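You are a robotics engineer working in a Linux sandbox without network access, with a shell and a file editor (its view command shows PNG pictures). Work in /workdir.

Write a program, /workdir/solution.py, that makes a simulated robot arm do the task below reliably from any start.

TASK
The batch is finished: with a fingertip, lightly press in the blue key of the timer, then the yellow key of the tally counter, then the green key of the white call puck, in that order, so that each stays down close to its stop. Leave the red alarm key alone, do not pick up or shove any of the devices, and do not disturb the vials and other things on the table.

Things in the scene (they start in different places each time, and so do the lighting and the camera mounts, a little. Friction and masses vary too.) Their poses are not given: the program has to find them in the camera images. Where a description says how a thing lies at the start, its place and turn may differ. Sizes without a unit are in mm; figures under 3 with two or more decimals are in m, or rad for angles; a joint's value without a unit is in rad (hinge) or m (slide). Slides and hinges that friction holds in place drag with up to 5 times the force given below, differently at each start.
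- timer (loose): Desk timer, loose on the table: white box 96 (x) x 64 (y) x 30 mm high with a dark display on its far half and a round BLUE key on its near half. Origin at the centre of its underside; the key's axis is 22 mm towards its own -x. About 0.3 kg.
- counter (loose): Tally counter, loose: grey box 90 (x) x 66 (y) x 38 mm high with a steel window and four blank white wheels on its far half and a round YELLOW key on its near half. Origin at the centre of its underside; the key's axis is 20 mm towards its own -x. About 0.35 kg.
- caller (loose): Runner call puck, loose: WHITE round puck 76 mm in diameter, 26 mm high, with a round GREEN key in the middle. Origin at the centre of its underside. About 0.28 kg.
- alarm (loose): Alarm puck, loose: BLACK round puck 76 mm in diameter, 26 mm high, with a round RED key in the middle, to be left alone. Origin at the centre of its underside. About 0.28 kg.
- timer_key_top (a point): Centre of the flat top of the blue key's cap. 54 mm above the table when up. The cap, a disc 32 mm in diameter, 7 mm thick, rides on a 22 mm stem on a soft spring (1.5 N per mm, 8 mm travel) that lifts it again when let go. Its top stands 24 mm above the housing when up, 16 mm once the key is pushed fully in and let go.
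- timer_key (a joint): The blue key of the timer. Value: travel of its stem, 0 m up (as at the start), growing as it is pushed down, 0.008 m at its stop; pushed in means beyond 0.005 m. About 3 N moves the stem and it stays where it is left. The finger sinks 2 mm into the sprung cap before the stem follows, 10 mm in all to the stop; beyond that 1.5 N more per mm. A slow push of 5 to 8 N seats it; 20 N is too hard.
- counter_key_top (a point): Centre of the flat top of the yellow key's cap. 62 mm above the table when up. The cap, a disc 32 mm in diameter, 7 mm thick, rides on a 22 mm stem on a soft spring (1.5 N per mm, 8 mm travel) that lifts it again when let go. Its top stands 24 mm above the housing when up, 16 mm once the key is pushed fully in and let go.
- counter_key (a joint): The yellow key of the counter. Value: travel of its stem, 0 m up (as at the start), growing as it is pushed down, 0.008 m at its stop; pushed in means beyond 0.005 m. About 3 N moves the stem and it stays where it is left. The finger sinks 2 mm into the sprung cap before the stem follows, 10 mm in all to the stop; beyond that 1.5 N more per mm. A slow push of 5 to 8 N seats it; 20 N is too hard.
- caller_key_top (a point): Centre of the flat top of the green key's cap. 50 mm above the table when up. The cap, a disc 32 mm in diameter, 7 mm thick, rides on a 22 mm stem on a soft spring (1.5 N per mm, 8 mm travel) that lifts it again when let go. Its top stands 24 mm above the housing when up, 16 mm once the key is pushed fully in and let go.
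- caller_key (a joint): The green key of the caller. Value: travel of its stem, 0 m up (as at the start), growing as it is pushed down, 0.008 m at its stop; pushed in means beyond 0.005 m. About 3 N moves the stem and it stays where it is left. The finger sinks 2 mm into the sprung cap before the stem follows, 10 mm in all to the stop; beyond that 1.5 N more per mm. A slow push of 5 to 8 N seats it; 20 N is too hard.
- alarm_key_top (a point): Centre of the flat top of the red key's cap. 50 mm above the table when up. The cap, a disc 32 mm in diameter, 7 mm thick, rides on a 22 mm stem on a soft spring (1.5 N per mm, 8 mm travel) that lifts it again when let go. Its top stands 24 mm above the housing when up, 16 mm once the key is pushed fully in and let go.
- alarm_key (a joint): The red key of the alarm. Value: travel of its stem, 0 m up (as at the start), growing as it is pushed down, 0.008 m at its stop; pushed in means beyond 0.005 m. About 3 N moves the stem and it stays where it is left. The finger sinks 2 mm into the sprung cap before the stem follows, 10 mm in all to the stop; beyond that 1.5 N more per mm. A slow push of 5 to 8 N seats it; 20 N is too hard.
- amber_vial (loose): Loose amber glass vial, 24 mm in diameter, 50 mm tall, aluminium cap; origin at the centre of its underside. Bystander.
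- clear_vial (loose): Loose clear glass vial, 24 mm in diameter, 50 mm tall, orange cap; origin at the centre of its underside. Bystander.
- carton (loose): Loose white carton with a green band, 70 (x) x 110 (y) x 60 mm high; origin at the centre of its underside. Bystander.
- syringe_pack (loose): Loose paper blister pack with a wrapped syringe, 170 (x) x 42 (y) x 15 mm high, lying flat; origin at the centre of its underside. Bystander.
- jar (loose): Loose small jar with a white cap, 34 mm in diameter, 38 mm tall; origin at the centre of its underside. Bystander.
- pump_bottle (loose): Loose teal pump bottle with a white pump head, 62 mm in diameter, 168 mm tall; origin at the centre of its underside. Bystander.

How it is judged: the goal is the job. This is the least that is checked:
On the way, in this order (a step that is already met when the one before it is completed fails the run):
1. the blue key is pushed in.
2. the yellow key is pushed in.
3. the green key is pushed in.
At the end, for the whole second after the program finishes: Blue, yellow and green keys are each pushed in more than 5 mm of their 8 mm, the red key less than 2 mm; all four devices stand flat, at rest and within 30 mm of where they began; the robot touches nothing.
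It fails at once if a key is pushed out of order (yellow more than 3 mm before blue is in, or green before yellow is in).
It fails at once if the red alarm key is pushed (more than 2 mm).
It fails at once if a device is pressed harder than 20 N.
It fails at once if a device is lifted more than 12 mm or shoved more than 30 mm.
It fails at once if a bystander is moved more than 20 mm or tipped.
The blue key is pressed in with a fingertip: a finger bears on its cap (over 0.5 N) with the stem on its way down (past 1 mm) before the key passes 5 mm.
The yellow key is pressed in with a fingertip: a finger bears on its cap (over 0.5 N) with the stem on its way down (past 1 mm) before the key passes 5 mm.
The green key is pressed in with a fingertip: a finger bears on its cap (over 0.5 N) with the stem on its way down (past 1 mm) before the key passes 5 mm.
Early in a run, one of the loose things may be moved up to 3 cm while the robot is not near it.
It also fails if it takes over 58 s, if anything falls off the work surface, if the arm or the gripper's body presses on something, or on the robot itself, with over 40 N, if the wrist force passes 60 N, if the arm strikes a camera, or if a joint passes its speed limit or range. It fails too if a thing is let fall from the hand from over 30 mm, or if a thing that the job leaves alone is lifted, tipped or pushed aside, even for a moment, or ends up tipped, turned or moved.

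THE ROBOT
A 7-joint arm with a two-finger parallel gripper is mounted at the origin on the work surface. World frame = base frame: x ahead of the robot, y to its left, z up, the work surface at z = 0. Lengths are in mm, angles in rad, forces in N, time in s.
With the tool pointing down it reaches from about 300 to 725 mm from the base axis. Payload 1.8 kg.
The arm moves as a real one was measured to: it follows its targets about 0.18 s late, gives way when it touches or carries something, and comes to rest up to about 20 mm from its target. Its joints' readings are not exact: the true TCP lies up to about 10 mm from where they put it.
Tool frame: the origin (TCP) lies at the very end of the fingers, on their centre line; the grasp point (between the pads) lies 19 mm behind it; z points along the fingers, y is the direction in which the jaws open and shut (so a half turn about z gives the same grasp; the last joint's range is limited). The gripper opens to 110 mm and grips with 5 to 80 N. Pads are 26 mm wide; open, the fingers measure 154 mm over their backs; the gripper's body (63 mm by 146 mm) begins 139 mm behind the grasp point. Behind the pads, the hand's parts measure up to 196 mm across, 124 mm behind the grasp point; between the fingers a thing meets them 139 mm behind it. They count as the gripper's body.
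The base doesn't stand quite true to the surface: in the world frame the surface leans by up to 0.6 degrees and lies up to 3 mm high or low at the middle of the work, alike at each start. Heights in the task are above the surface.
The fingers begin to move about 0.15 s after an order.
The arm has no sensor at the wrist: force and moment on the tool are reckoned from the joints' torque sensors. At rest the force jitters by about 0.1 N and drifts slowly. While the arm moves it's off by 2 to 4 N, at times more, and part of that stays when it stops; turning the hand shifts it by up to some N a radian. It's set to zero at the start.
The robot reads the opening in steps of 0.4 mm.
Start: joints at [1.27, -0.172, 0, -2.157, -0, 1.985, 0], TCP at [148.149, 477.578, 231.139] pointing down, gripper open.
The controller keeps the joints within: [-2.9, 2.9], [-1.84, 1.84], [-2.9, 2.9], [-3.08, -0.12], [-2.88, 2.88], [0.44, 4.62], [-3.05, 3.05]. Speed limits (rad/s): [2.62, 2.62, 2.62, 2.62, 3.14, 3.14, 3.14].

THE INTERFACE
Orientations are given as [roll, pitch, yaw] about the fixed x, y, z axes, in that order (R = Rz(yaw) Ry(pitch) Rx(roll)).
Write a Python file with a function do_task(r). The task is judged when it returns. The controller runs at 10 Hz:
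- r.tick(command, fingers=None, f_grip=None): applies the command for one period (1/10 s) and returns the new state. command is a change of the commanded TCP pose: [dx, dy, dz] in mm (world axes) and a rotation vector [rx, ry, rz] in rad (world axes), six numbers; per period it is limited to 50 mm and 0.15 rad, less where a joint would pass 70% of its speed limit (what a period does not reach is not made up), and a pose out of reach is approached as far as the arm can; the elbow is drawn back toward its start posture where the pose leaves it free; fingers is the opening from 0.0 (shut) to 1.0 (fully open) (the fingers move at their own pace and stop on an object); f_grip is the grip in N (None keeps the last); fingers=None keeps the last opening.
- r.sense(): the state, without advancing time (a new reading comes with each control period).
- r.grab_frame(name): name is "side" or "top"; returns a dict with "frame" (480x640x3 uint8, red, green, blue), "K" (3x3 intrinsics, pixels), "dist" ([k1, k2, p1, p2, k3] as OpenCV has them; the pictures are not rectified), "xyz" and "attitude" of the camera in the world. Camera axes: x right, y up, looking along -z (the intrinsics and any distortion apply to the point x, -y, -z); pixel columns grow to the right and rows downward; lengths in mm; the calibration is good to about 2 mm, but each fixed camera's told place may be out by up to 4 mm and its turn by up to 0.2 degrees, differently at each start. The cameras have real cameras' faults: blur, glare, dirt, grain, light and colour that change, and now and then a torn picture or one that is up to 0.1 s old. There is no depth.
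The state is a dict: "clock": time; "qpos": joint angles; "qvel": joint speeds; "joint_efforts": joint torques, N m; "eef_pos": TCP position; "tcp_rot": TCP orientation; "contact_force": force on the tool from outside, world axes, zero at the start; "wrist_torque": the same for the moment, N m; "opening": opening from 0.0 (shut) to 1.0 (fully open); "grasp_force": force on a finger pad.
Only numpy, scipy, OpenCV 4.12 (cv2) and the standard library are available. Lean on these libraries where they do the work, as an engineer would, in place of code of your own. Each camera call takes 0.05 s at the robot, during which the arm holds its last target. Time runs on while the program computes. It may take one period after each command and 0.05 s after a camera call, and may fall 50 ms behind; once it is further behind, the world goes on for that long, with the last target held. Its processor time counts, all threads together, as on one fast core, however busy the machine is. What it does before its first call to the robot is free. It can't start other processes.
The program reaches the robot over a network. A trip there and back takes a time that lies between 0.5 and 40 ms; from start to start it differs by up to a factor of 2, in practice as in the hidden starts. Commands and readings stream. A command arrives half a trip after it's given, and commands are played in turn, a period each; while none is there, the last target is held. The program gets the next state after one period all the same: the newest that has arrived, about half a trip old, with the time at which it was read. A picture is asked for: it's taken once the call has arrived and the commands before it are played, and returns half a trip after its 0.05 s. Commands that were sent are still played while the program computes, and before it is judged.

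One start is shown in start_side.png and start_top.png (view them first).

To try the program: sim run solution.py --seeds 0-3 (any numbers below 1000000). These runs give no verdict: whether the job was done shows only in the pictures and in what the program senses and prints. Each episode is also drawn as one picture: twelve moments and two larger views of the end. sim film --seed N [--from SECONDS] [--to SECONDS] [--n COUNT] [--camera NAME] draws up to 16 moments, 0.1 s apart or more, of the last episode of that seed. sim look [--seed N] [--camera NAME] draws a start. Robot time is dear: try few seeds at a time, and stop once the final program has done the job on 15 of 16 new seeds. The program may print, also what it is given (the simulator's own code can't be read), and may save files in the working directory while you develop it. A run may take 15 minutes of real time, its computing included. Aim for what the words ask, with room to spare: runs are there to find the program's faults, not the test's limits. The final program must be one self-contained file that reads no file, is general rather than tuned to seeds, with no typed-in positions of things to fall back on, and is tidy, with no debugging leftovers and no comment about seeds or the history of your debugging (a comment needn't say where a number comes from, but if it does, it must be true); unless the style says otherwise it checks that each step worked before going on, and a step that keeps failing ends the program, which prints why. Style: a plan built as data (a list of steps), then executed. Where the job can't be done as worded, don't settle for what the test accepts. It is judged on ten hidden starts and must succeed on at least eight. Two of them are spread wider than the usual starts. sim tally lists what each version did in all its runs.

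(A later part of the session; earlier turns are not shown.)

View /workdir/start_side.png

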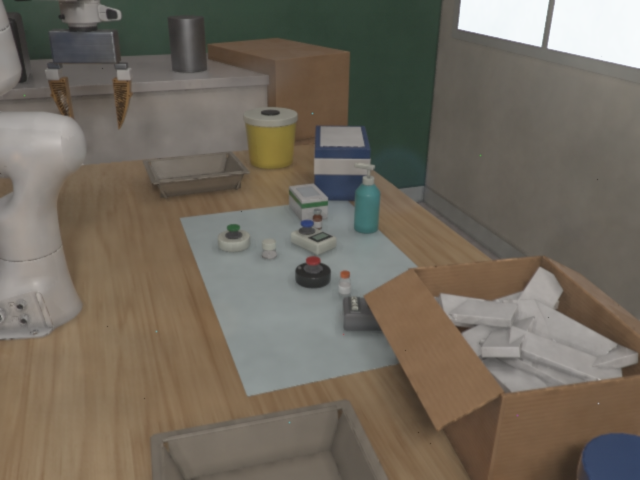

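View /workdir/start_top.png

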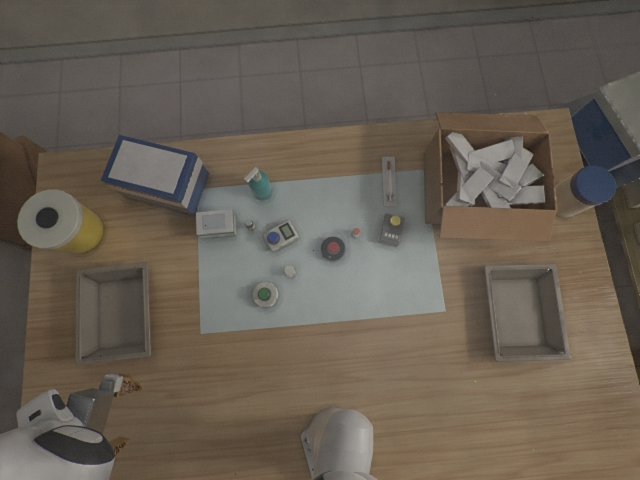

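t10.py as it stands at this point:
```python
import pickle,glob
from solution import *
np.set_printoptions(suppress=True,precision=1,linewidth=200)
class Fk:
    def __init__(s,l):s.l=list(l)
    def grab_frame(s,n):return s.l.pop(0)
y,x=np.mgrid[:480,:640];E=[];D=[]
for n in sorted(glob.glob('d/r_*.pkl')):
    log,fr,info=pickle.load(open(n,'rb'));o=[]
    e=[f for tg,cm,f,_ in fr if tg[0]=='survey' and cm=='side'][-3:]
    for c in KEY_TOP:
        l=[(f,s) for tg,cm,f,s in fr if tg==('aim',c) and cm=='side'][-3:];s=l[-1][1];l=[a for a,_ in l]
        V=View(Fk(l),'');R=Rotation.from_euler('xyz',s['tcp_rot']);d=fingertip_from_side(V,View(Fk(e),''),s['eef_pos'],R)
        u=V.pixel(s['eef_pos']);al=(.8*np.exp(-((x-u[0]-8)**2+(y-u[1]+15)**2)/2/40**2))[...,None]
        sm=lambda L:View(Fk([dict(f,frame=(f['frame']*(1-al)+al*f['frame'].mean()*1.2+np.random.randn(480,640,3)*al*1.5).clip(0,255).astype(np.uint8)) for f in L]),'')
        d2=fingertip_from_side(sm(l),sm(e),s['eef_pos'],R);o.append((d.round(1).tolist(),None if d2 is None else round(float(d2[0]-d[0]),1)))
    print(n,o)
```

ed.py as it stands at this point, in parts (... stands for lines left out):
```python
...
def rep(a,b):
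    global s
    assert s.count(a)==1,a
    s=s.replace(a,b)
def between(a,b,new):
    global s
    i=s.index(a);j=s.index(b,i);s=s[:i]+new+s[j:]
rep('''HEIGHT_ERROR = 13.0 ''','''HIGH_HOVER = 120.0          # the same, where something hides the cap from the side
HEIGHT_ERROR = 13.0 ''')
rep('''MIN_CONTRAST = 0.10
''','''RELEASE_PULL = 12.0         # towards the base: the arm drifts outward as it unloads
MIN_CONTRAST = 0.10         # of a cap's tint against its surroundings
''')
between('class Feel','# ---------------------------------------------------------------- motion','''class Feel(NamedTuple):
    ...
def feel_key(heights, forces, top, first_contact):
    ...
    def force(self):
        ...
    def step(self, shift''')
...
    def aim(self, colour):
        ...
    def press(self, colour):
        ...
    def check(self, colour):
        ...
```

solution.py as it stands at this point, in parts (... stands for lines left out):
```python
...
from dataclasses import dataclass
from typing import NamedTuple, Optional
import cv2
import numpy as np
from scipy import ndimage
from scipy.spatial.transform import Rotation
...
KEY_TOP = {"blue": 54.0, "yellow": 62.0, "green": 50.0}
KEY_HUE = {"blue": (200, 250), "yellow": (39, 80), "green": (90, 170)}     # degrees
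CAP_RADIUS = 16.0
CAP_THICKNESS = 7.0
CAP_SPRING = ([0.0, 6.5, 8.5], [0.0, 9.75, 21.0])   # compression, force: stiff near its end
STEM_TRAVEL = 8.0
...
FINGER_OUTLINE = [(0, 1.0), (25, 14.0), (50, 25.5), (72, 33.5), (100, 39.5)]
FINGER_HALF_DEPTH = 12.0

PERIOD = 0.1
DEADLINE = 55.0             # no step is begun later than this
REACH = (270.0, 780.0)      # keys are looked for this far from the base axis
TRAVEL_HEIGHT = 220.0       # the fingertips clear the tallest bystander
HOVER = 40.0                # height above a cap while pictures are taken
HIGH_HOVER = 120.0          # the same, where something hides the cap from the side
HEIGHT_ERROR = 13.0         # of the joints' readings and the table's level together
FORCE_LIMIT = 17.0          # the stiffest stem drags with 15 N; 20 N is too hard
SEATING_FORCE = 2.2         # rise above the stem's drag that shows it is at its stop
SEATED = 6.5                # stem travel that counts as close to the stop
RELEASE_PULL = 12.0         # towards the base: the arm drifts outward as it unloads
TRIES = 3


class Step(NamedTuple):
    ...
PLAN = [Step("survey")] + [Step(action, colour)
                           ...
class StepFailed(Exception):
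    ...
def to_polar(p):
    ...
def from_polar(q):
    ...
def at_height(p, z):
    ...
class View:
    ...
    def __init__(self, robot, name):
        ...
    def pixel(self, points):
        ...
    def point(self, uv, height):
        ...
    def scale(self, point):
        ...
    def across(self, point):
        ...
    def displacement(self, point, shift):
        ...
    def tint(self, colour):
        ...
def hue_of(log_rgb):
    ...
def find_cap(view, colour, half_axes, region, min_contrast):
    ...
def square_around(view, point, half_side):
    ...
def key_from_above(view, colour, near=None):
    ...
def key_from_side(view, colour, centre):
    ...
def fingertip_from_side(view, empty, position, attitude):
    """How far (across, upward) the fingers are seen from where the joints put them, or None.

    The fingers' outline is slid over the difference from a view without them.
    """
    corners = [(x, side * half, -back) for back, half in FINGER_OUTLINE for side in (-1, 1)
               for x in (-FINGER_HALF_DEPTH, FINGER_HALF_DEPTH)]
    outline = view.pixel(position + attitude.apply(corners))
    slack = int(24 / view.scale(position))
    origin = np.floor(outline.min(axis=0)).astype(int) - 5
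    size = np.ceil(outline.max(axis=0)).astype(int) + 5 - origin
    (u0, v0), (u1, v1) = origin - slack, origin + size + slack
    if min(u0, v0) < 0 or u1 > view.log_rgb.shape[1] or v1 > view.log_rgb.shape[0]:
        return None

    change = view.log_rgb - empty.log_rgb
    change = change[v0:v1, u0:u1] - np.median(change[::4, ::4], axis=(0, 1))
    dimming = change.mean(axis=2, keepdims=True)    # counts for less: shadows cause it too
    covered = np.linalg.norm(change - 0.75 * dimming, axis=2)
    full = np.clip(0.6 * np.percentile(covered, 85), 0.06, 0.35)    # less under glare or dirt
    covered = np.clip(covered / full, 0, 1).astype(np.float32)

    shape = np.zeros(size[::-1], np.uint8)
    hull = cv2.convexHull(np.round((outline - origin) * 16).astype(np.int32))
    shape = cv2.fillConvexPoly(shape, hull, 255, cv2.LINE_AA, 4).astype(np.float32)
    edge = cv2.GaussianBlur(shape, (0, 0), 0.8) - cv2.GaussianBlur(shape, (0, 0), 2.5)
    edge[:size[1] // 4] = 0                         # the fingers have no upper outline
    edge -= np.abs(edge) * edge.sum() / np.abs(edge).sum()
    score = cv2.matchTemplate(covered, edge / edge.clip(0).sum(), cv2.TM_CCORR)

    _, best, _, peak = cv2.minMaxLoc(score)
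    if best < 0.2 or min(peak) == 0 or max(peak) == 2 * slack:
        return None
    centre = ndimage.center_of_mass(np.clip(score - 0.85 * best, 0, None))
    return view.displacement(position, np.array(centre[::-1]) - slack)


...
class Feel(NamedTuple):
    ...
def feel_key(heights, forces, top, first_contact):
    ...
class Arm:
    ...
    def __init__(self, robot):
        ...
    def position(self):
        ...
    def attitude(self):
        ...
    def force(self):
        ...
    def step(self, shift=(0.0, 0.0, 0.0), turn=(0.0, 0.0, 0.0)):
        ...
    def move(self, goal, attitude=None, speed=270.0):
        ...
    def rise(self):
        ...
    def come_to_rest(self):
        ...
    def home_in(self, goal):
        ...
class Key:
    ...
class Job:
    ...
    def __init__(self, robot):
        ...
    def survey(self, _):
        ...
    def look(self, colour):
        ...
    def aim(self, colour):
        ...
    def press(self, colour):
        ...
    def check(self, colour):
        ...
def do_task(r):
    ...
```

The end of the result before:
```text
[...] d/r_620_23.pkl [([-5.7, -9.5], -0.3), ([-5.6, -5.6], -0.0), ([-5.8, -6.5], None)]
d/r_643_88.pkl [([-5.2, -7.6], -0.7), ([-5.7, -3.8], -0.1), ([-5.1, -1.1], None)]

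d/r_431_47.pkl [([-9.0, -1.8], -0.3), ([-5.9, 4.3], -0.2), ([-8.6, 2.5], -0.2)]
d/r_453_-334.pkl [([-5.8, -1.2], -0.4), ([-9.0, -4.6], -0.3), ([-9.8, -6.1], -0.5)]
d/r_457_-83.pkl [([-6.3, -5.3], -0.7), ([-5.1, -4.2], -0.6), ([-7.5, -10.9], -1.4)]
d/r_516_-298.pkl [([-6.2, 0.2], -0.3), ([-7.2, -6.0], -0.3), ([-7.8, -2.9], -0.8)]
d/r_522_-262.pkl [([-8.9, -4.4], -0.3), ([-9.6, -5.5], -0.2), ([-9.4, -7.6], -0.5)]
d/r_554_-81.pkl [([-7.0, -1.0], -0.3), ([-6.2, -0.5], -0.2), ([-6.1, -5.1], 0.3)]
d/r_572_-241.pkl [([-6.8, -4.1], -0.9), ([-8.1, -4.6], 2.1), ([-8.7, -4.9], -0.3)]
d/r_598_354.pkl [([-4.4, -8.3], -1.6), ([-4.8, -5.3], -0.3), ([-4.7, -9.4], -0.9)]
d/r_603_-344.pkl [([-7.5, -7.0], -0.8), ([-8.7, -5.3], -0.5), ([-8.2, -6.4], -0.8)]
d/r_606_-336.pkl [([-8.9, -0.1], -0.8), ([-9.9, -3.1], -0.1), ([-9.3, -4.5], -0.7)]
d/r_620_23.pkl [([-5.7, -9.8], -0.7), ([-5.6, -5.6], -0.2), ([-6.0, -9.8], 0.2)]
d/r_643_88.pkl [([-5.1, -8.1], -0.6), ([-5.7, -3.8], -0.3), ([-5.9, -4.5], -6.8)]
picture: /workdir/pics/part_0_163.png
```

```bash
cd /workdir; sed -i 's/0.6 \* np.percentile(covered, 85), 0.06/0.75 * np.percentile(covered, 95), 0.06/' solution.py; python3 t10.py; cat solution.py | sed -n '150,520p'
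```

View /workdir/pics/part_0_163.png

```text
d/r_431_47.pkl [([-9.2, 1.1], -0.1), ([-5.9, 5.7], 0.1), ([-8.4, 5.9], None)]
d/r_453_-334.pkl [([-5.8, -1.2], -0.2), ([-9.0, -4.6], -0.2), ([-9.9, -2.7], -0.2)]
d/r_457_-83.pkl [([-6.3, -5.1], -0.2), ([-5.0, -4.1], -0.0), ([-7.6, -9.0], -1.5)]
d/r_516_-298.pkl [([-6.2, 0.5], -0.0), ([-7.1, -2.7], 0.1), ([-7.8, -2.6], -0.3)]
d/r_522_-262.pkl [([-8.9, -3.8], 0.1), ([-9.6, -4.1], 0.1), ([-9.4, -7.6], -0.7)]
d/r_554_-81.pkl [([-7.0, -0.7], -0.2), ([-6.2, -0.4], -0.1), ([-6.1, -1.2], 0.4)]
d/r_572_-241.pkl [([-6.8, -3.9], -0.5), ([-8.3, -1.5], None), ([-8.8, -4.1], -0.1)]
d/r_598_354.pkl [([-4.5, -4.7], -4.3), ([-4.7, -4.5], -0.2), ([-5.1, -6.8], -0.6)]
d/r_603_-344.pkl [([-7.9, -5.3], -0.7), ([-8.7, -5.2], -0.3), ([-8.2, -6.3], -0.3)]
d/r_606_-336.pkl [([-9.0, 1.5], -0.4), ([-10.0, -1.7], -0.2), ([-9.4, -3.8], -0.8)]
d/r_620_23.pkl [([-5.7, -9.5], -0.3), ([-5.6, -5.6], -0.0), ([-5.8, -6.5], None)]
d/r_643_88.pkl [([-5.2, -7.6], -0.7), ([-5.7, -3.8], -0.1), ([-5.1, -1.1], None)]
        level = (patch - ground) / max(patch[core].mean() - ground, min_contrast)
        weight = np.clip(2.5 * level - 0.75, 0, 1) * (radius < 1.5)
        if not 0.65 < weight.sum() / (np.pi * a * b) < 1.5:
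            continue
        uv = np.array(peak) - extent + ndimage.center_of_mass(weight)[::-1]
        patch = cv2.getRectSubPix(tint, radius.shape[::-1], tuple(uv))
        roundness = np.corrcoef(patch[near], ideal[near])[0, 1]
        patch = cv2.getRectSubPix(view.log_rgb, radius.shape[::-1], tuple(uv))
        hue = hue_of(patch[core].mean(axis=0) - np.median(patch[ring], axis=0))
        score = strength * roundness ** 20
        if roundness > 0.82 and KEY_HUE[colour][0] < hue < KEY_HUE[colour][1] and score > best:
            found, best = uv, score
    return found


def square_around(view, point, half_side):
    corners = np.array([[-1, -1], [1, -1], [1, 1], [-1, 1]])
    return view.pixel(point) + corners * half_side / view.scale(point)


def key_from_above(view, colour, near=None):
    """Centre of a key's cap in the world, anywhere in reach or near a point; or None."""
    height = KEY_TOP[colour] - CAP_THICKNESS / 2
    if near is None:
        arc = np.linspace(-1.2, 1.2, 20)
        sector = [from_polar([REACH[0], t, height]) for t in arc]
        sector += [from_polar([REACH[1], t, height]) for t in arc[::-1]]
        near, region = np.mean(sector, axis=0), view.pixel(sector)
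    else:
        region = square_around(view, near, 50.0)
    radius = CAP_RADIUS / view.scale(near)
    uv = find_cap(view, colour, (radius, radius), region, min_contrast=0.02)
    return None if uv is None else view.point(uv, height)


def key_from_side(view, colour, centre):
    """How far (across, upward) a cap is seen from where it is expected, or None."""
    sight = centre - view.xyz
    slant = abs(sight[2]) / np.linalg.norm(sight)
    half_axes = np.array([CAP_RADIUS, CAP_RADIUS * slant + 0.4 * CAP_THICKNESS])
    uv = find_cap(view, colour, half_axes / view.scale(centre),
                  square_around(view, centre, 22.0), min_contrast=0.05)
    return None if uv is None else view.displacement(centre, uv - view.pixel(centre))


def fingertip_from_side(view, empty, position, attitude):
    """How far (across, upward) the fingers are seen from where the joints put them, or None.

    The fingers' outline is slid over the difference from a view without them.
    """
    corners = [(x, side * half, -back) for back, half in FINGER_OUTLINE for side in (-1, 1)
               for x in (-FINGER_HALF_DEPTH, FINGER_HALF_DEPTH)]
    outline = view.pixel(position + attitude.apply(corners))
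    slack = int(24 / view.scale(position))
    origin = np.floor(outline.min(axis=0)).astype(int) - 5
    size = np.ceil(outline.max(axis=0)).astype(int) + 5 - origin
    (u0, v0), (u1, v1) = origin - slack, origin + size + slack
    if min(u0, v0) < 0 or u1 > view.log_rgb.shape[1] or v1 > view.log_rgb.shape[0]:
        return None

    change = view.log_rgb - empty.log_rgb
    change = change[v0:v1, u0:u1] - np.median(change[::4, ::4], axis=(0, 1))
    dimming = change.mean(axis=2, keepdims=True)    # counts for less: shadows cause it too
    covered = np.linalg.norm(change - 0.75 * dimming, axis=2)
    full = np.clip(0.75 * np.percentile(covered, 95), 0.06, 0.35)    # less under glare or dirt
    covered = np.clip(covered / full, 0, 1).astype(np.float32)

    shape = np.zeros(size[::-1], np.uint8)
    hull = cv2.convexHull(np.round((outline - origin) * 16).astype(np.int32))
    shape = cv2.fillConvexPoly(shape, hull, 255, cv2.LINE_AA, 4).astype(np.float32)
    edge = cv2.GaussianBlur(shape, (0, 0), 0.8) - cv2.GaussianBlur(shape, (0, 0), 2.5)
    edge[:size[1] // 4] = 0                         # the fingers have no upper outline
    edge -= np.abs(edge) * edge.sum() / np.abs(edge).sum()
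    score = cv2.matchTemplate(covered, edge / edge.clip(0).sum(), cv2.TM_CCORR)

    _, best, _, peak = cv2.minMaxLoc(score)
    if best < 0.2 or min(peak) == 0 or max(peak) == 2 * slack:
        return None
    centre = ndimage.center_of_mass(np.clip(score - 0.85 * best, 0, None))
    return view.displacement(position, np.array(centre[::-1]) - slack)


# ---------------------------------------------------------------- touch

class Feel(NamedTuple):
    contact: float  # height at which the finger met the cap
    stem: float     # how far the stem is in
    drag: float     # force that moves the stem
    force: float    # present force on the cap


def feel_key(heights, forces, top, first_contact):
    """Fit a sprung cap on a dragging stem to the heights and forces of a descent.

    Unknown are the height of contact, the cap's give before the stem follows, and the
    force reading's offset. If the cap was met in an earlier try, at `first_contact`,
    the stem is already in by as much as the cap is now lower.
    """
    heights, forces = np.array(heights), np.array(forces)
    if first_contact is None:
        contacts = top + np.arange(-HEIGHT_ERROR, HEIGHT_ERROR, 0.25)
        already = np.zeros_like(contacts)
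    else:
        contacts = first_contact + np.arange(-STEM_TRAVEL - 2, 4, 0.25)
        already = np.clip(first_contact - contacts, 0, STEM_TRAVEL)
    gives = np.arange(7.75, 1.5, -0.25)
    sunk = contacts[:, None, None] - heights
    stem = np.clip(sunk - gives[:, None], 0, STEM_TRAVEL - already[:, None, None])
    cost = (forces - np.interp(sunk - stem, *CAP_SPRING)).var(axis=2)
    i, j = np.unravel_index(cost.argmin(), cost.shape)
    offset = np.median(forces[heights >= min(contacts[i], heights[0])])
    return Feel(contacts[i], already[i] + stem[i, j, -1],
                np.interp(gives[j], *CAP_SPRING), forces[-2:].mean() - offset)


# ---------------------------------------------------------------- motion

class Arm:
    """Moves the arm with its fingers shut, and keeps track of the commanded pose."""

    def __init__(self, robot):
        self.robot = robot
        self.state = robot.sense()
        self.command = self.position
        self.command_attitude = self.attitude

    @property
    def position(self):
        return np.array(self.state["eef_pos"], float)

    @property
    def attitude(self):
        return Rotation.from_euler("xyz", self.state["tcp_rot"])

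    @property
    def force(self):
        return np.array(self.state["contact_force"], float)

    def step(self, shift=(0.0, 0.0, 0.0), turn=(0.0, 0.0, 0.0)):
        self.state = self.robot.tick([*shift, *turn], fingers=0.0, f_grip=30.0)
        self.command = self.command + shift
        self.command_attitude = Rotation.from_rotvec(turn) * self.command_attitude

    def move(self, goal, attitude=None, speed=270.0):
        """Ease the commanded pose to a goal, swinging round the base."""
        start = to_polar(self.command)
        span = to_polar(goal) - start
        length = np.linalg.norm(span * [1, start[0] + max(span[0], 0), 1])
        turn = np.zeros(3)
        if attitude is not None:
            turn = (attitude * self.command_attitude.inv()).as_rotvec()
        duration = max(length / speed, np.sqrt(length / 250), np.linalg.norm(turn) / 0.6, PERIOD)
        t = np.linspace(0, 1, int(np.ceil(duration / PERIOD)) + 1)
        eased = t * t * (3 - 2 * t)
        for done, part in zip(eased[1:], np.diff(eased)):
            self.step(from_polar(start + done * span) - self.command, part * turn)

    def rise(self):
        if self.command[2] < TRAVEL_HEIGHT - 1:
            self.move(at_height(self.command, TRAVEL_HEIGHT))

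    def come_to_rest(self):
        for count in range(12):
            before = self.position
            self.step()
            if count > 1 and np.linalg.norm(self.position - before) < 1.0:
                return

    def home_in(self, goal):
        """Work off the arm's following error; whether the goal was reached."""
        for _ in range(25):
            error = goal - self.position
            if np.linalg.norm(error[:2]) < 2.5 and abs(error[2]) < 5.0:
                return True
            self.step(np.clip(0.17 * error, -4.0, 4.0))
        return False


# ---------------------------------------------------------------- the job

@dataclass
class Key:
    centre: np.ndarray                      # of the cap, by the top camera
    seen_at: Optional[np.ndarray] = None    # side camera's offset from it; None if hidden
    lost: bool = False                      # the side camera lost it under the hand
    target: Optional[np.ndarray] = None     # arm position that centres the tip on the cap
    first_contact: Optional[float] = None   # arm height at which the cap was first met
    travel: float = 0.0                     # of the stem, as felt
    presses: int = 0


class Job:
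    """The actions of the plan. Each raises StepFailed if it did not work."""

    def __init__(self, robot):
        self.robot = robot
        self.arm = Arm(robot)
        self.keys = {}
        self.empty = None       # side view without the hand over the work

    def survey(self, _):
        """Make sure that every key is there before any is pressed."""
        self.arm.step()
        top, self.empty = View(self.robot, "top"), View(self.robot, "side")
        for colour in KEY_TOP:
            centre = key_from_above(top, colour)
            if centre is None:
                raise StepFailed(f"the {colour} key is not in view")
            self.keys[colour] = Key(centre, key_from_side(self.empty, colour, centre))

    def look(self, colour):
        """Find the key afresh, with the arm close by but clear of both cameras' sight."""
        key, arm = self.keys[colour], self.arm
        radius, bearing, _ = to_polar(key.centre)
        arm.rise()
        arm.move(from_polar([np.clip(radius, 380, 480), bearing + 0.65, TRAVEL_HEIGHT]))
        arm.come_to_rest()
        centre = key_from_above(View(self.robot, "top"), colour, key.centre)
        if centre is None:
            raise StepFailed("the key is not in view")
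        unreliable = key.lost and np.linalg.norm(centre - key.centre) < 4.0
        key.centre = centre
        key.seen_at = None if unreliable else key_from_side(View(self.robot, "side"), colour, centre)

    def aim(self, colour):
        """Bring the fingertips just above the cap, centred by the side camera."""
        key, arm, top = self.keys[colour], self.arm, KEY_TOP[colour]
        hidden = key.seen_at is None
        across = self.empty.across(key.centre)
        # Far out the hand leans back: that eases the reach and clears tall things beyond.
        lean = np.interp(key.centre[0], [500, 650], [0.0, 0.15])
        attitude = Rotation.from_euler("xyz", [np.pi - lean, 0, np.arctan2(across[0], -across[1])])
        arm.move(at_height(key.centre, TRAVEL_HEIGHT), attitude)
        arm.move(at_height(key.centre, top + (HIGH_HOVER if hidden else HOVER)))
        arm.come_to_rest()

        view = View(self.robot, "side")
        arm.state = self.robot.sense()
        if hidden:      # the other keys show how the two cameras differ
            others = [k.seen_at[0] for k in self.keys.values() if k.seen_at is not None]
            cap_offset = np.mean(others) if others else 0.0
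        else:
            seen_at = key_from_side(view, colour, key.centre)
            key.lost = seen_at is None or np.linalg.norm(seen_at - key.seen_at) > 3.5
            if key.lost:
                raise StepFailed("the key is not where it was seen")
            cap_offset = seen_at[0]
        tip_offset = fingertip_from_side(view, self.empty, arm.position, arm.attitude)
        if tip_offset is None:
            raise StepFailed("the fingertips are not in view")

        key.target = key.centre + (cap_offset - tip_offset[0]) * across
        if hidden:
            arm.move(at_height(key.target, top + HOVER))
            arm.come_to_rest()
        if not arm.home_in(at_height(key.target, top + HEIGHT_ERROR + 4)):
            raise StepFailed("the arm does not get above the key")

    def press(self, colour):
        """Push down slowly until the stem is felt to meet its stop, then let go."""
        key, arm, top = self.keys[colour], self.arm, KEY_TOP[colour]
        lowest = top - HEIGHT_ERROR if key.first_contact is None else key.first_contact - STEM_TRAVEL
        hold, free_force = key.target[:2], None
        heights, forces = [], []
        for _ in range(110):
            heights.append(arm.position[2])
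            forces.append(arm.force)
            feel = feel_key(heights, [f[2] for f in forces], top, key.first_contact)
            sunk = feel.contact - heights[-1]
            if free_force is None and sunk > 0 and feel.force > 2.0:
                hold, free_force = arm.position[:2], np.median(forces[-10:], axis=0)
            seated = feel.stem > STEM_TRAVEL - 1.0 and feel.force > feel.drag + SEATING_FORCE
            missed = sunk > 18.0 or (free_force is None and heights[-1] < lowest - 4.0)
            if seated or missed or feel.force > FORCE_LIMIT:
                break
            sideways = 0.1 * (hold - arm.position[:2])
            if free_force is not None:      # give way sideways, so the device is not dragged
                sideways += 0.12 * (arm.force - free_force)[:2]
            arm.step([*sideways, -np.interp(feel.force, [9.0, 15.0], [1.3, 0.7])])

        arm.step([0.0, 0.0, 5.0])
        radius, bearing, _ = to_polar(arm.command)
        arm.move(from_polar([radius - RELEASE_PULL, bearing, top + HOVER]))
        if missed or free_force is None:
            raise StepFailed("the finger did not bear on the cap")
        if key.first_contact is None:
            key.first_contact = feel.contact
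        key.travel = feel.stem
        key.presses += 1
        print(f"{colour}: pressed with {feel.force:.1f} N, stem felt to be in {feel.stem:.1f} mm")

    def check(self, colour):
        """Make sure the key is in. A first press is also checked by sight where possible;
        a repeated one has felt how low the cap stayed, which is the finer measure."""
        key = self.keys[colour]
        self.arm.rise()
        if key.travel < SEATED:
            raise StepFailed(f"the key is in by only {key.travel:.1f} mm")
        if key.presses > 1 or key.seen_at is None:
            return
        seen_at = key_from_side(View(self.robot, "side"), colour, key.centre)
        if seen_at is not None:
            drop = key.seen_at[1] - seen_at[1]
            print(f"{colour}: cap seen to stay {drop:.1f} mm lower")
            if drop < SEATED - 1.0:
                raise StepFailed("the cap does not look low enough")


def do_task(r):
    """Run the plan. After a failed step, the steps of its key begin again."""
    job = Job(r)
    failures = {step.colour: 0 for step in PLAN}
    index = 0
    while index < len(PLAN):
        step = PLAN[index]
        name = " ".join(filter(None, step))
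        if job.arm.state["clock"] > DEADLINE:
            print(f"stopped: no time left for '{name}'")
            break
        try:
            getattr(job, step.action)(step.colour)
            index += 1
        except StepFailed as reason:
            failures[step.colour] += 1
            if failures[step.colour] == TRIES:
                print(f"stopped after {TRIES} tries: '{name}' failed: {reason}")
                break
            print(f"'{name}' failed: {reason}; trying again")
            index = next(i for i, s in enumerate(PLAN) if s.colour == step.colour)
    else:
        print("done: the blue, yellow and green keys are in")
    job.arm.rise()
```

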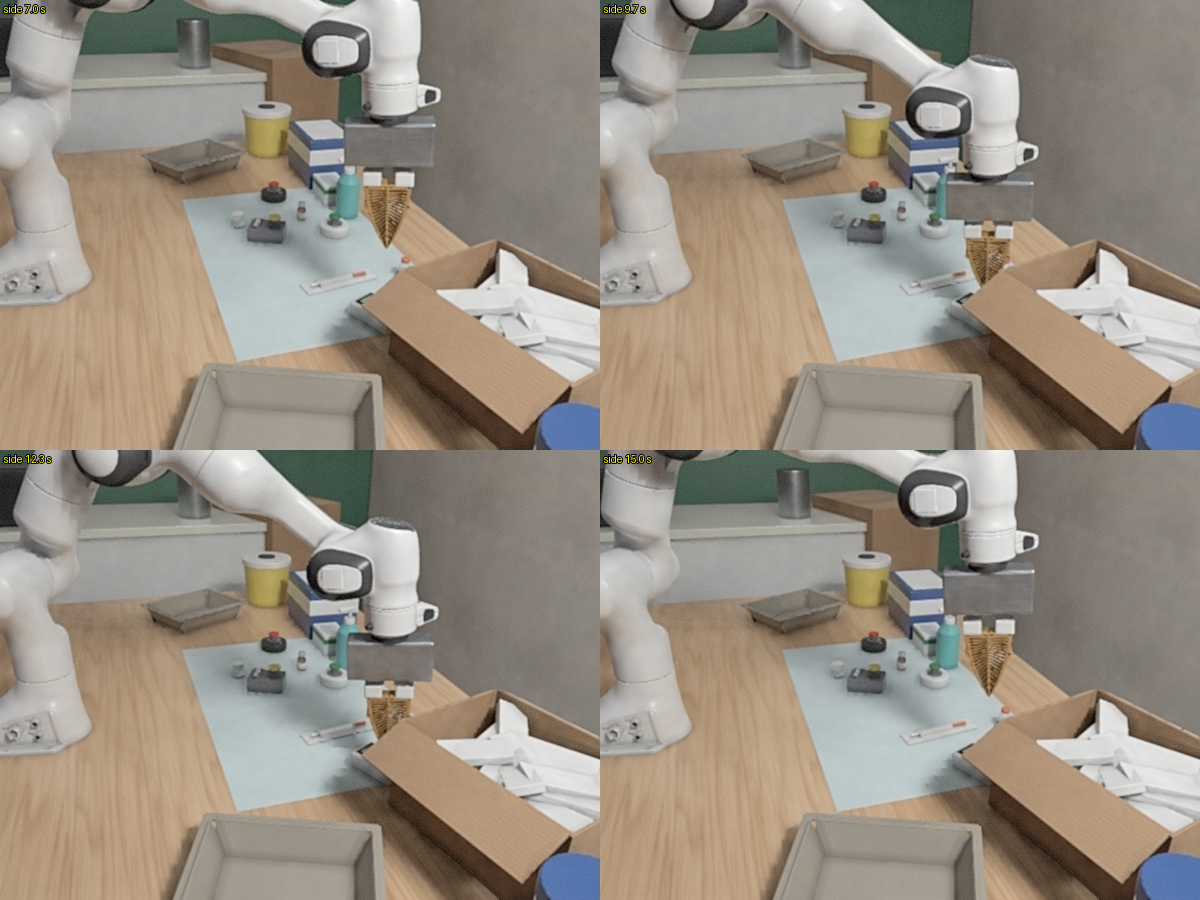

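```bash
cd /workdir; python3 - <<'E'
exec(open('ed.py').read().split("rep('''HEIGHT")[0])
rep('''    target: Optional''','''    hover: float = HOVER                    # height above it for viewing the fingertips
    target: Optional''')
rep('''        hidden = key.seen_at is None
''','''        hidden = key.seen_at is None
        hover = HIGH_HOVER if hidden else key.hover
''')
rep('top + (HIGH_HOVER if hidden else HOVER)','top + hover')
rep('''        if tip_offset is None:
''','''        if tip_offset is None:
            key.hover = HIGH_HOVER
''')
rep('''        if hidden:
            arm.move''','''        if hover > HOVER:
            arm.move''')
rep('# the same, where something hides the cap from the side','# the same, where the side view is poor lower down')
rep('''            if seated or missed or feel.force > FORCE_LIMIT:
''','''            rise = forces[-1][2] - forces[0][2]     # a guard that does not rest on the fit
            if seated or missed or feel.force > FORCE_LIMIT or rise > FORCE_LIMIT + 1.5:
''')
rep('''        lowest = top - HEIGHT_ERROR if key.first_contact is None else key.first_contact - STEM_TRAVEL
''','''        untouched = key.first_contact is None
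        lowest = top - HEIGHT_ERROR if untouched else key.first_contact - STEM_TRAVEL
''')
rep('''        if key.first_contact is None:
            key.first''','''        if untouched:
            key.first''')
rep('''        key.centre = centre
        key.seen_at = None if unreliable else key_from_side(View(self.robot, "side"), colour, centre)
''','''        key.centre, key.seen_at = centre, None
        if not unreliable:
            key.seen_at = key_from_side(View(self.robot, "side"), colour, centre)
''')
rep('0.06, 0.35)    # less','0.06, 0.35)   # less')
rep('# the stiffest stem drags with 15 N; 20 N is too hard','# a stem may drag with up to 15 N; 20 N is too hard')
open('solution.py','w').write(s)
E
md5sum solution.py; sim run solution.py --seeds 5000-5007 | tee f1.txt
```

```text
6c3b89369772e9a50e5a8be255983c1b  solution.py
seed 5000: ran (42.15 s)
  peaks (forces smoothed over 0.04 s; joint_speed as a share of its limit): {'wrist_N': 15.81, 'joint_speed': 0.32}
  printed:
    blue: pressed with 11.1 N, stem felt to be in 8.0 mm
    blue: cap seen to stay 8.3 mm lower
    yellow: pressed with 14.4 N, stem felt to be in 8.0 mm
    yellow: cap seen to stay 7.1 mm lower
    green: pressed with 14.5 N, stem felt to be in 8.0 mm
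    green: cap seen to stay 8.0 mm lower
    done: the blue, yellow and green keys are in
seed 5001: ran (39.79 s, 0.06 s of it while the program computed)
  peaks (forces smoothed over 0.04 s; joint_speed as a share of its limit): {'wrist_N': 16.13, 'joint_speed': 0.34}
  printed:
    blue: pressed with 5.9 N, stem felt to be in 8.0 mm
    blue: cap seen to stay 7.6 mm lower
    yellow: pressed with 14.8 N, stem felt to be in 8.0 mm
    yellow: cap seen to stay 8.0 mm lower
    green: pressed with 13.7 N, stem felt to be in 8.0 mm
    green: cap seen to stay 7.7 mm lower
    done: the blue, yellow and green keys are in
seed 5002: ran (38.11 s, 0.06 s of it while the program computed)
  peaks (forces smoothed over 0.04 s; joint_speed as a share of its limit): {'wrist_N': 16.91, 'joint_speed': 0.34}
  printed:
    blue: pressed with 5.8 N, stem felt to be in 8.0 mm
    blue: cap seen to stay 8.2 mm lower
    yellow: pressed with 13.5 N, stem felt to be in 8.0 mm
    yellow: cap seen to stay 7.4 mm lower
    green: pressed with 13.7 N, stem felt to be in 8.0 mm
    green: cap seen to stay 8.0 mm lower
    done: the blue, yellow and green keys are in
seed 5003: ran (42.64 s, 0.08 s of it while the program computed)
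  peaks (forces smoothed over 0.04 s; joint_speed as a share of its limit): {'wrist_N': 15.41, 'joint_speed': 0.4}
  printed:
    blue: pressed with 11.1 N, stem felt to be in 8.0 mm
    blue: cap seen to stay 7.9 mm lower
    yellow: pressed with 10.6 N, stem felt to be in 8.0 mm
    yellow: cap seen to stay 8.4 mm lower
    green: pressed with 14.9 N, stem felt to be in 8.0 mm
    green: cap seen to stay 8.3 mm lower
    done: the blue, yellow and green keys are in
seed 5004: ran (34.65 s)
  peaks (forces smoothed over 0.04 s; joint_speed as a share of its limit): {'wrist_N': 14.8, 'joint_speed': 0.28}
  printed:
    blue: pressed with 13.5 N, stem felt to be in 8.0 mm
    blue: cap seen to stay 7.4 mm lower
    yellow: pressed with 9.9 N, stem felt to be in 8.0 mm
    yellow: cap seen to stay 7.1 mm lower
    green: pressed with 5.7 N, stem felt to be in 8.0 mm
    green: cap seen to stay 8.1 mm lower
    done: the blue, yellow and green keys are in
seed 5005: ran (39.56 s)
  peaks (forces smoothed over 0.04 s; joint_speed as a share of its limit): {'wrist_N': 13.69, 'joint_speed': 0.24}
  printed:
    blue: pressed with 10.2 N, stem felt to be in 8.0 mm
    blue: cap seen to stay 8.0 mm lower
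    yellow: pressed with 6.5 N, stem felt to be in 8.0 mm
    green: pressed with 12.8 N, stem felt to be in 8.0 mm
    green: cap seen to stay 8.1 mm lower
    done: the blue, yellow and green keys are in
seed 5006: ran (37.65 s, 0.06 s of it while the program computed)
  peaks (forces smoothed over 0.04 s; joint_speed as a share of its limit): {'wrist_N': 15.66, 'joint_speed': 0.31}
  printed:
    blue: pressed with 14.2 N, stem felt to be in 8.0 mm
    blue: cap seen to stay 7.6 mm lower
    yellow: pressed with 9.2 N, stem felt to be in 8.0 mm
    yellow: cap seen to stay 8.1 mm lower
    green: pressed with 13.8 N, stem felt to be in 8.0 mm
    green: cap seen to stay 8.3 mm lower
    done: the blue, yellow and green keys are in
seed 5007: ran (37.2 s)
  peaks (forces smoothed over 0.04 s; joint_speed as a share of its limit): {'wrist_N': 12.36, 'joint_speed': 0.35}
  printed:
    blue: pressed with 8.7 N, stem felt to be in 8.0 mm
    blue: cap seen to stay 7.8 mm lower
    yellow: pressed with 7.6 N, stem felt to be in 8.0 mm
    yellow: cap seen to stay 7.5 mm lower
    green: pressed with 5.7 N, stem felt to be in 8.0 mm
    green: cap seen to stay 8.3 mm lower
    done: the blue, yellow and green keys are in
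seed 5000 drawn, picture: /workdir/pics/film_25_5000.png
seed 5001 drawn, picture: /workdir/pics/film_25_5001.png
seed 5002 drawn, picture: /workdir/pics/film_25_5002.png
seed 5003 drawn, picture: /workdir/pics/film_25_5003.png
seed 5004 drawn, picture: /workdir/pics/film_25_5004.png
seed 5005 drawn, picture: /workdir/pics/film_25_5005.png
seed 5006 drawn, picture: /workdir/pics/film_25_5006.png
seed 5007 drawn, picture: /workdir/pics/film_25_5007.png
8 run
```

```bash
cd /workdir; sim run solution.py --seeds 5008-5015 | tee f2.txt
for s in $(seq 5000 5015); do p=$(sim look --seed $s --camera top | awk '{print $2}'); mv $p d/s_$s.png; done
cat > cmp.py <<'E'
import cv2,numpy as np,glob
T=[]
for s in range(5000,5016):
    f=cv2.imread(glob.glob(f'pics/film_*_{s}.png')[0]);e=cv2.resize(f[675:,:600],(640,480),interpolation=cv2.INTER_CUBIC);sd=cv2.resize(f[675:,600:],(640,480),interpolation=cv2.INTER_CUBIC)
    a=cv2.imread(f'd/s_{s}.png');c=lambda x:x[135:355,160:480].astype(np.float32)
    n=lambda x:(x*130/x.mean()).clip(0,255)
    T.append(np.hstack([n(c(a)),n(c(e)),n(sd[160:380,160:480].astype(np.float32))]).astype(np.uint8));cv2.putText(T[-1],str(s),(4,212),0,.6,(0,0,255),2)
for k in(0,1):cv2.imwrite(f'm{k+1}.png',np.vstack([np.hstack(T[i:i+2]) for i in range(8*k,8*k+8,2)]))
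E
python3 cmp.py
```

View /workdir/m1.png

View /workdir/m2.png

```text
seed 5008: ran (33.47 s)
  peaks (forces smoothed over 0.04 s; joint_speed as a share of its limit): {'wrist_N': 14.83, 'joint_speed': 0.25}
  printed:
    blue: pressed with 10.2 N, stem felt to be in 8.0 mm
    blue: cap seen to stay 7.9 mm lower
    yellow: pressed with 12.0 N, stem felt to be in 8.0 mm
    yellow: cap seen to stay 7.3 mm lower
    green: pressed with 5.7 N, stem felt to be in 8.0 mm
    green: cap seen to stay 8.6 mm lower
    done: the blue, yellow and green keys are in
seed 5009: ran (37.51 s)
  peaks (forces smoothed over 0.04 s; joint_speed as a share of its limit): {'wrist_N': 17.81, 'joint_speed': 0.29}
  printed:
    blue: pressed with 15.6 N, stem felt to be in 8.0 mm
    blue: cap seen to stay 7.8 mm lower
    yellow: pressed with 10.7 N, stem felt to be in 8.0 mm
    yellow: cap seen to stay 8.2 mm lower
    green: pressed with 14.1 N, stem felt to be in 8.0 mm
    green: cap seen to stay 7.9 mm lower
    done: the blue, yellow and green keys are in
seed 5010: ran (38.13 s)
  peaks (forces smoothed over 0.04 s; joint_speed as a share of its limit): {'wrist_N': 14.51, 'joint_speed': 0.26}
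  printed:
    blue: pressed with 7.1 N, stem felt to be in 8.0 mm
    blue: cap seen to stay 8.2 mm lower
    yellow: pressed with 8.1 N, stem felt to be in 8.0 mm
    yellow: cap seen to stay 8.9 mm lower
    green: pressed with 14.2 N, stem felt to be in 8.0 mm
    green: cap seen to stay 8.2 mm lower
    done: the blue, yellow and green keys are in
seed 5011: ran (39.96 s)
  peaks (forces smoothed over 0.04 s; joint_speed as a share of its limit): {'wrist_N': 14.03, 'joint_speed': 0.3}
  printed:
    blue: pressed with 9.5 N, stem felt to be in 8.0 mm
    blue: cap seen to stay 8.2 mm lower
    yellow: pressed with 10.6 N, stem felt to be in 8.0 mm
    yellow: cap seen to stay 7.9 mm lower
    green: pressed with 10.0 N, stem felt to be in 8.0 mm
    green: cap seen to stay 7.6 mm lower
    done: the blue, yellow and green keys are in
seed 5012: ran (44.79 s)
  peaks (forces smoothed over 0.04 s; joint_speed as a share of its limit): {'wrist_N': 16.33, 'joint_speed': 0.33}
  printed:
    'aim blue' failed: the fingertips are not in view; trying again
    blue: pressed with 9.8 N, stem felt to be in 8.0 mm
    blue: cap seen to stay 7.1 mm lower
    yellow: pressed with 8.3 N, stem felt to be in 8.0 mm
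    yellow: cap seen to stay 7.8 mm lower
    green: pressed with 14.4 N, stem felt to be in 8.0 mm
    green: cap seen to stay 8.0 mm lower
    done: the blue, yellow and green keys are in
seed 5013: ran (39.58 s)
  peaks (forces smoothed over 0.04 s; joint_speed as a share of its limit): {'wrist_N': 13.54, 'joint_speed': 0.26}
  printed:
    blue: pressed with 7.3 N, stem felt to be in 8.0 mm
    blue: cap seen to stay 7.8 mm lower
    yellow: pressed with 7.7 N, stem felt to be in 8.0 mm
    yellow: cap seen to stay 7.5 mm lower
    green: pressed with 13.5 N, stem felt to be in 8.0 mm
    green: cap seen to stay 7.7 mm lower
    done: the blue, yellow and green keys are in
seed 5014: ran (40.07 s)
  peaks (forces smoothed over 0.04 s; joint_speed as a share of its limit): {'wrist_N': 13.47, 'joint_speed': 0.26}
  printed:
    blue: pressed with 8.6 N, stem felt to be in 8.0 mm
    blue: cap seen to stay 8.6 mm lower
    yellow: pressed with 9.6 N, stem felt to be in 8.0 mm
    yellow: cap seen to stay 7.3 mm lower
    green: pressed with 13.0 N, stem felt to be in 8.0 mm
    green: cap seen to stay 7.3 mm lower
    done: the blue, yellow and green keys are in
seed 5015: ran (35.54 s)
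  peaks (forces smoothed over 0.04 s; joint_speed as a share of its limit): {'wrist_N': 16.13, 'joint_speed': 0.28}
  printed:
    blue: pressed with 6.5 N, stem felt to be in 8.0 mm
    blue: cap seen to stay 7.1 mm lower
    yellow: pressed with 5.3 N, stem felt to be in 8.0 mm
    yellow: cap seen to stay 7.8 mm lower
    green: pressed with 15.9 N, stem felt to be in 8.0 mm
    green: cap seen to stay 8.7 mm lower
    done: the blue, yellow and green keys are in
seed 5008 drawn, picture: /workdir/pics/film_33_5008.png
seed 5009 drawn, picture: /workdir/pics/film_33_5009.png
seed 5010 drawn, picture: /workdir/pics/film_33_5010.png
seed 5011 drawn, picture: /workdir/pics/film_33_5011.png
seed 5012 drawn, picture: /workdir/pics/film_33_5012.png
seed 5013 drawn, picture: /workdir/pics/film_33_5013.png
seed 5014 drawn, picture: /workdir/pics/film_33_5014.png
seed 5015 drawn, picture: /workdir/pics/film_33_5015.png
8 run
```

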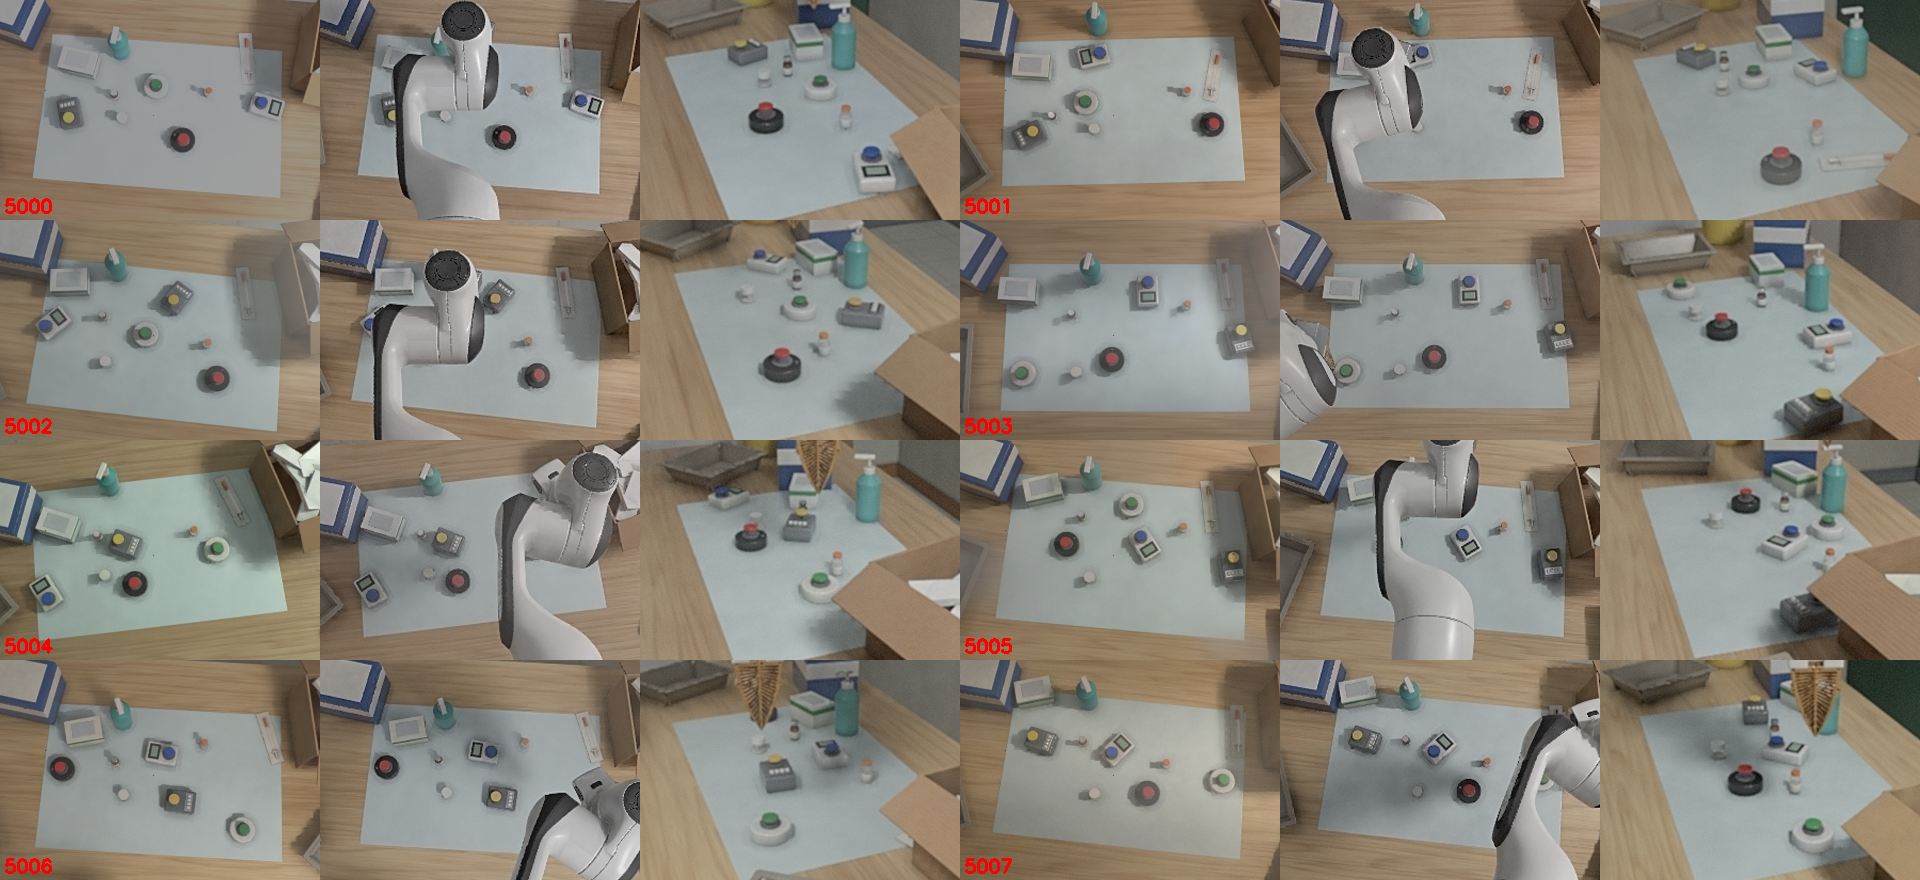

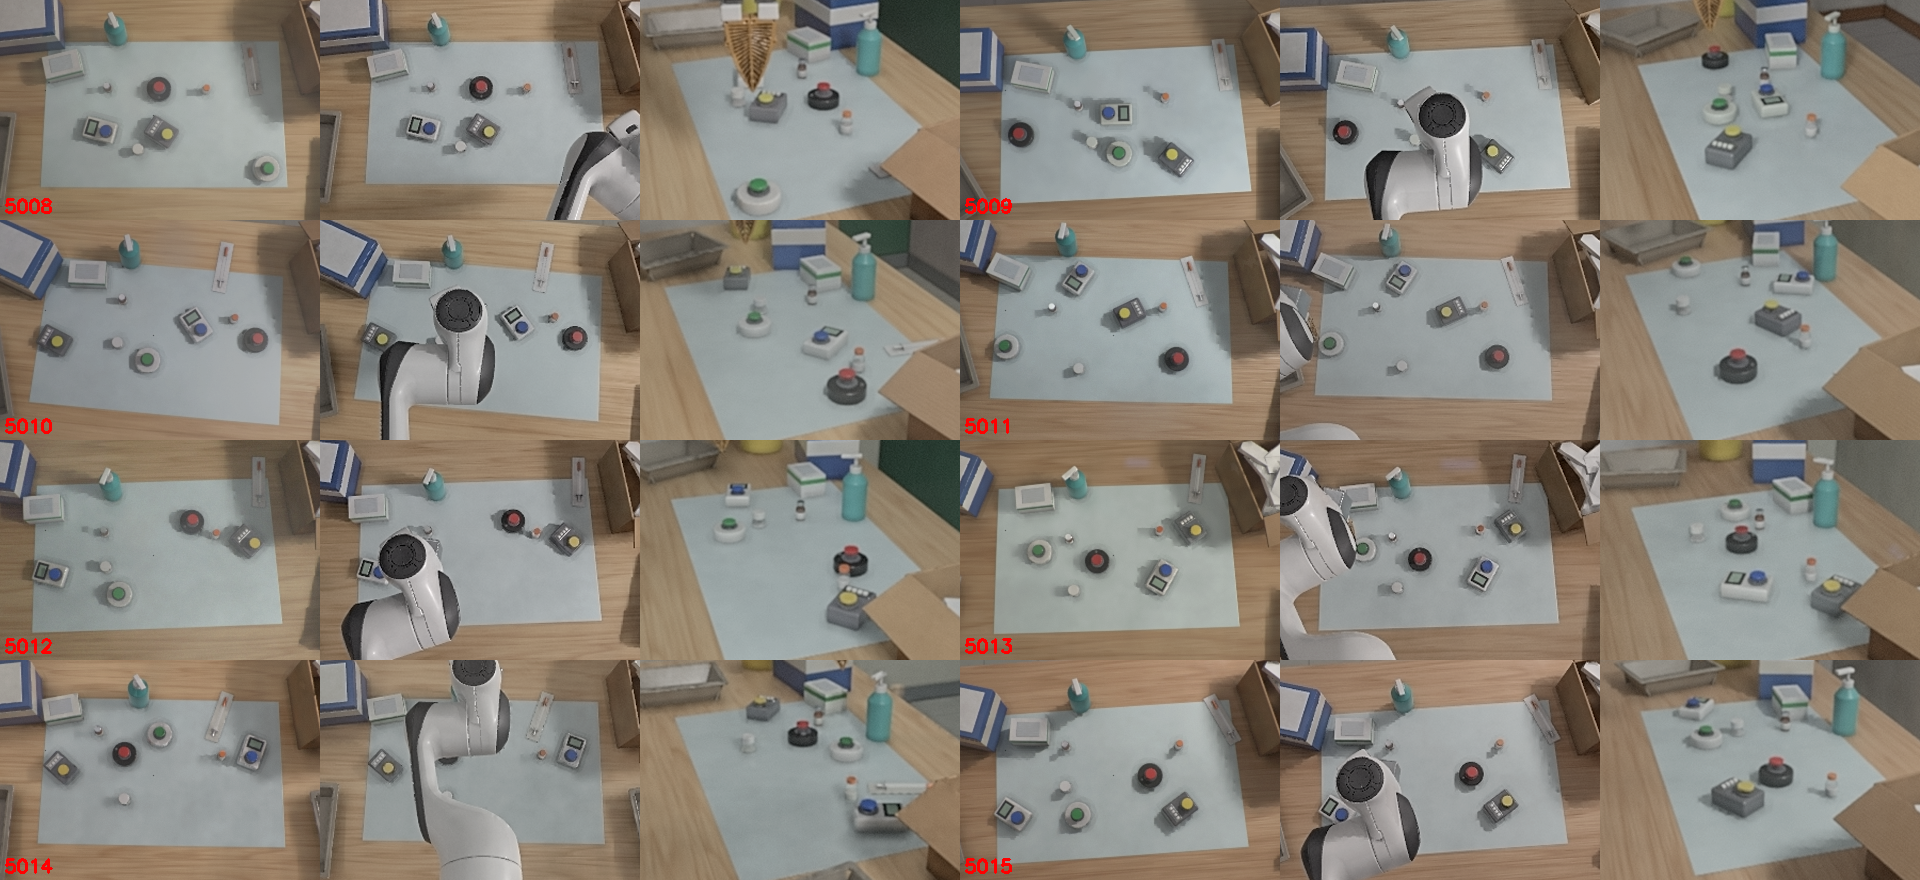

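```bash
cd /workdir; sim tally; md5sum solution.py; grep -n -i -E "seed|debug|DEV\b|open\(|pickle" solution.py; wc -l solution.py
```

```text
version 1, ex1.py: 1 runs, on seeds 1; peak wrist force 1 N, highest fall 0 mm, largest shift of a thing to be left alone 0 mm
version 2, ex2.py: 3 runs, on seeds 2-4; peak wrist force 14 N, highest fall 0 mm, largest shift of a thing to be left alone 11 mm
version 3, dev.py: 4 runs, on seeds 3-4,19,26; peak wrist force 16 N, highest fall 0 mm, largest shift of a thing to be left alone 5 mm
version 4, inj.py: 1 runs, on seeds 2; peak wrist force 13 N, highest fall 0 mm, largest shift of a thing to be left alone 3 mm
version 5, dev.py: 4 runs, on seeds 0-1,10,16; peak wrist force 16 N, highest fall 0 mm, largest shift of a thing to be left alone 3 mm
version 6, dev.py: 4 runs, on seeds 0,115,163,230; peak wrist force 16 N, highest fall 0 mm, largest shift of a thing to be left alone 5 mm
version 7, solution.py as it stands: 16 runs, on seeds 5000-5015; peak wrist force 18 N, highest fall 0 mm, largest shift of a thing to be left alone 5 mm
6c3b89369772e9a50e5a8be255983c1b  solution.py
487 solution.py
```

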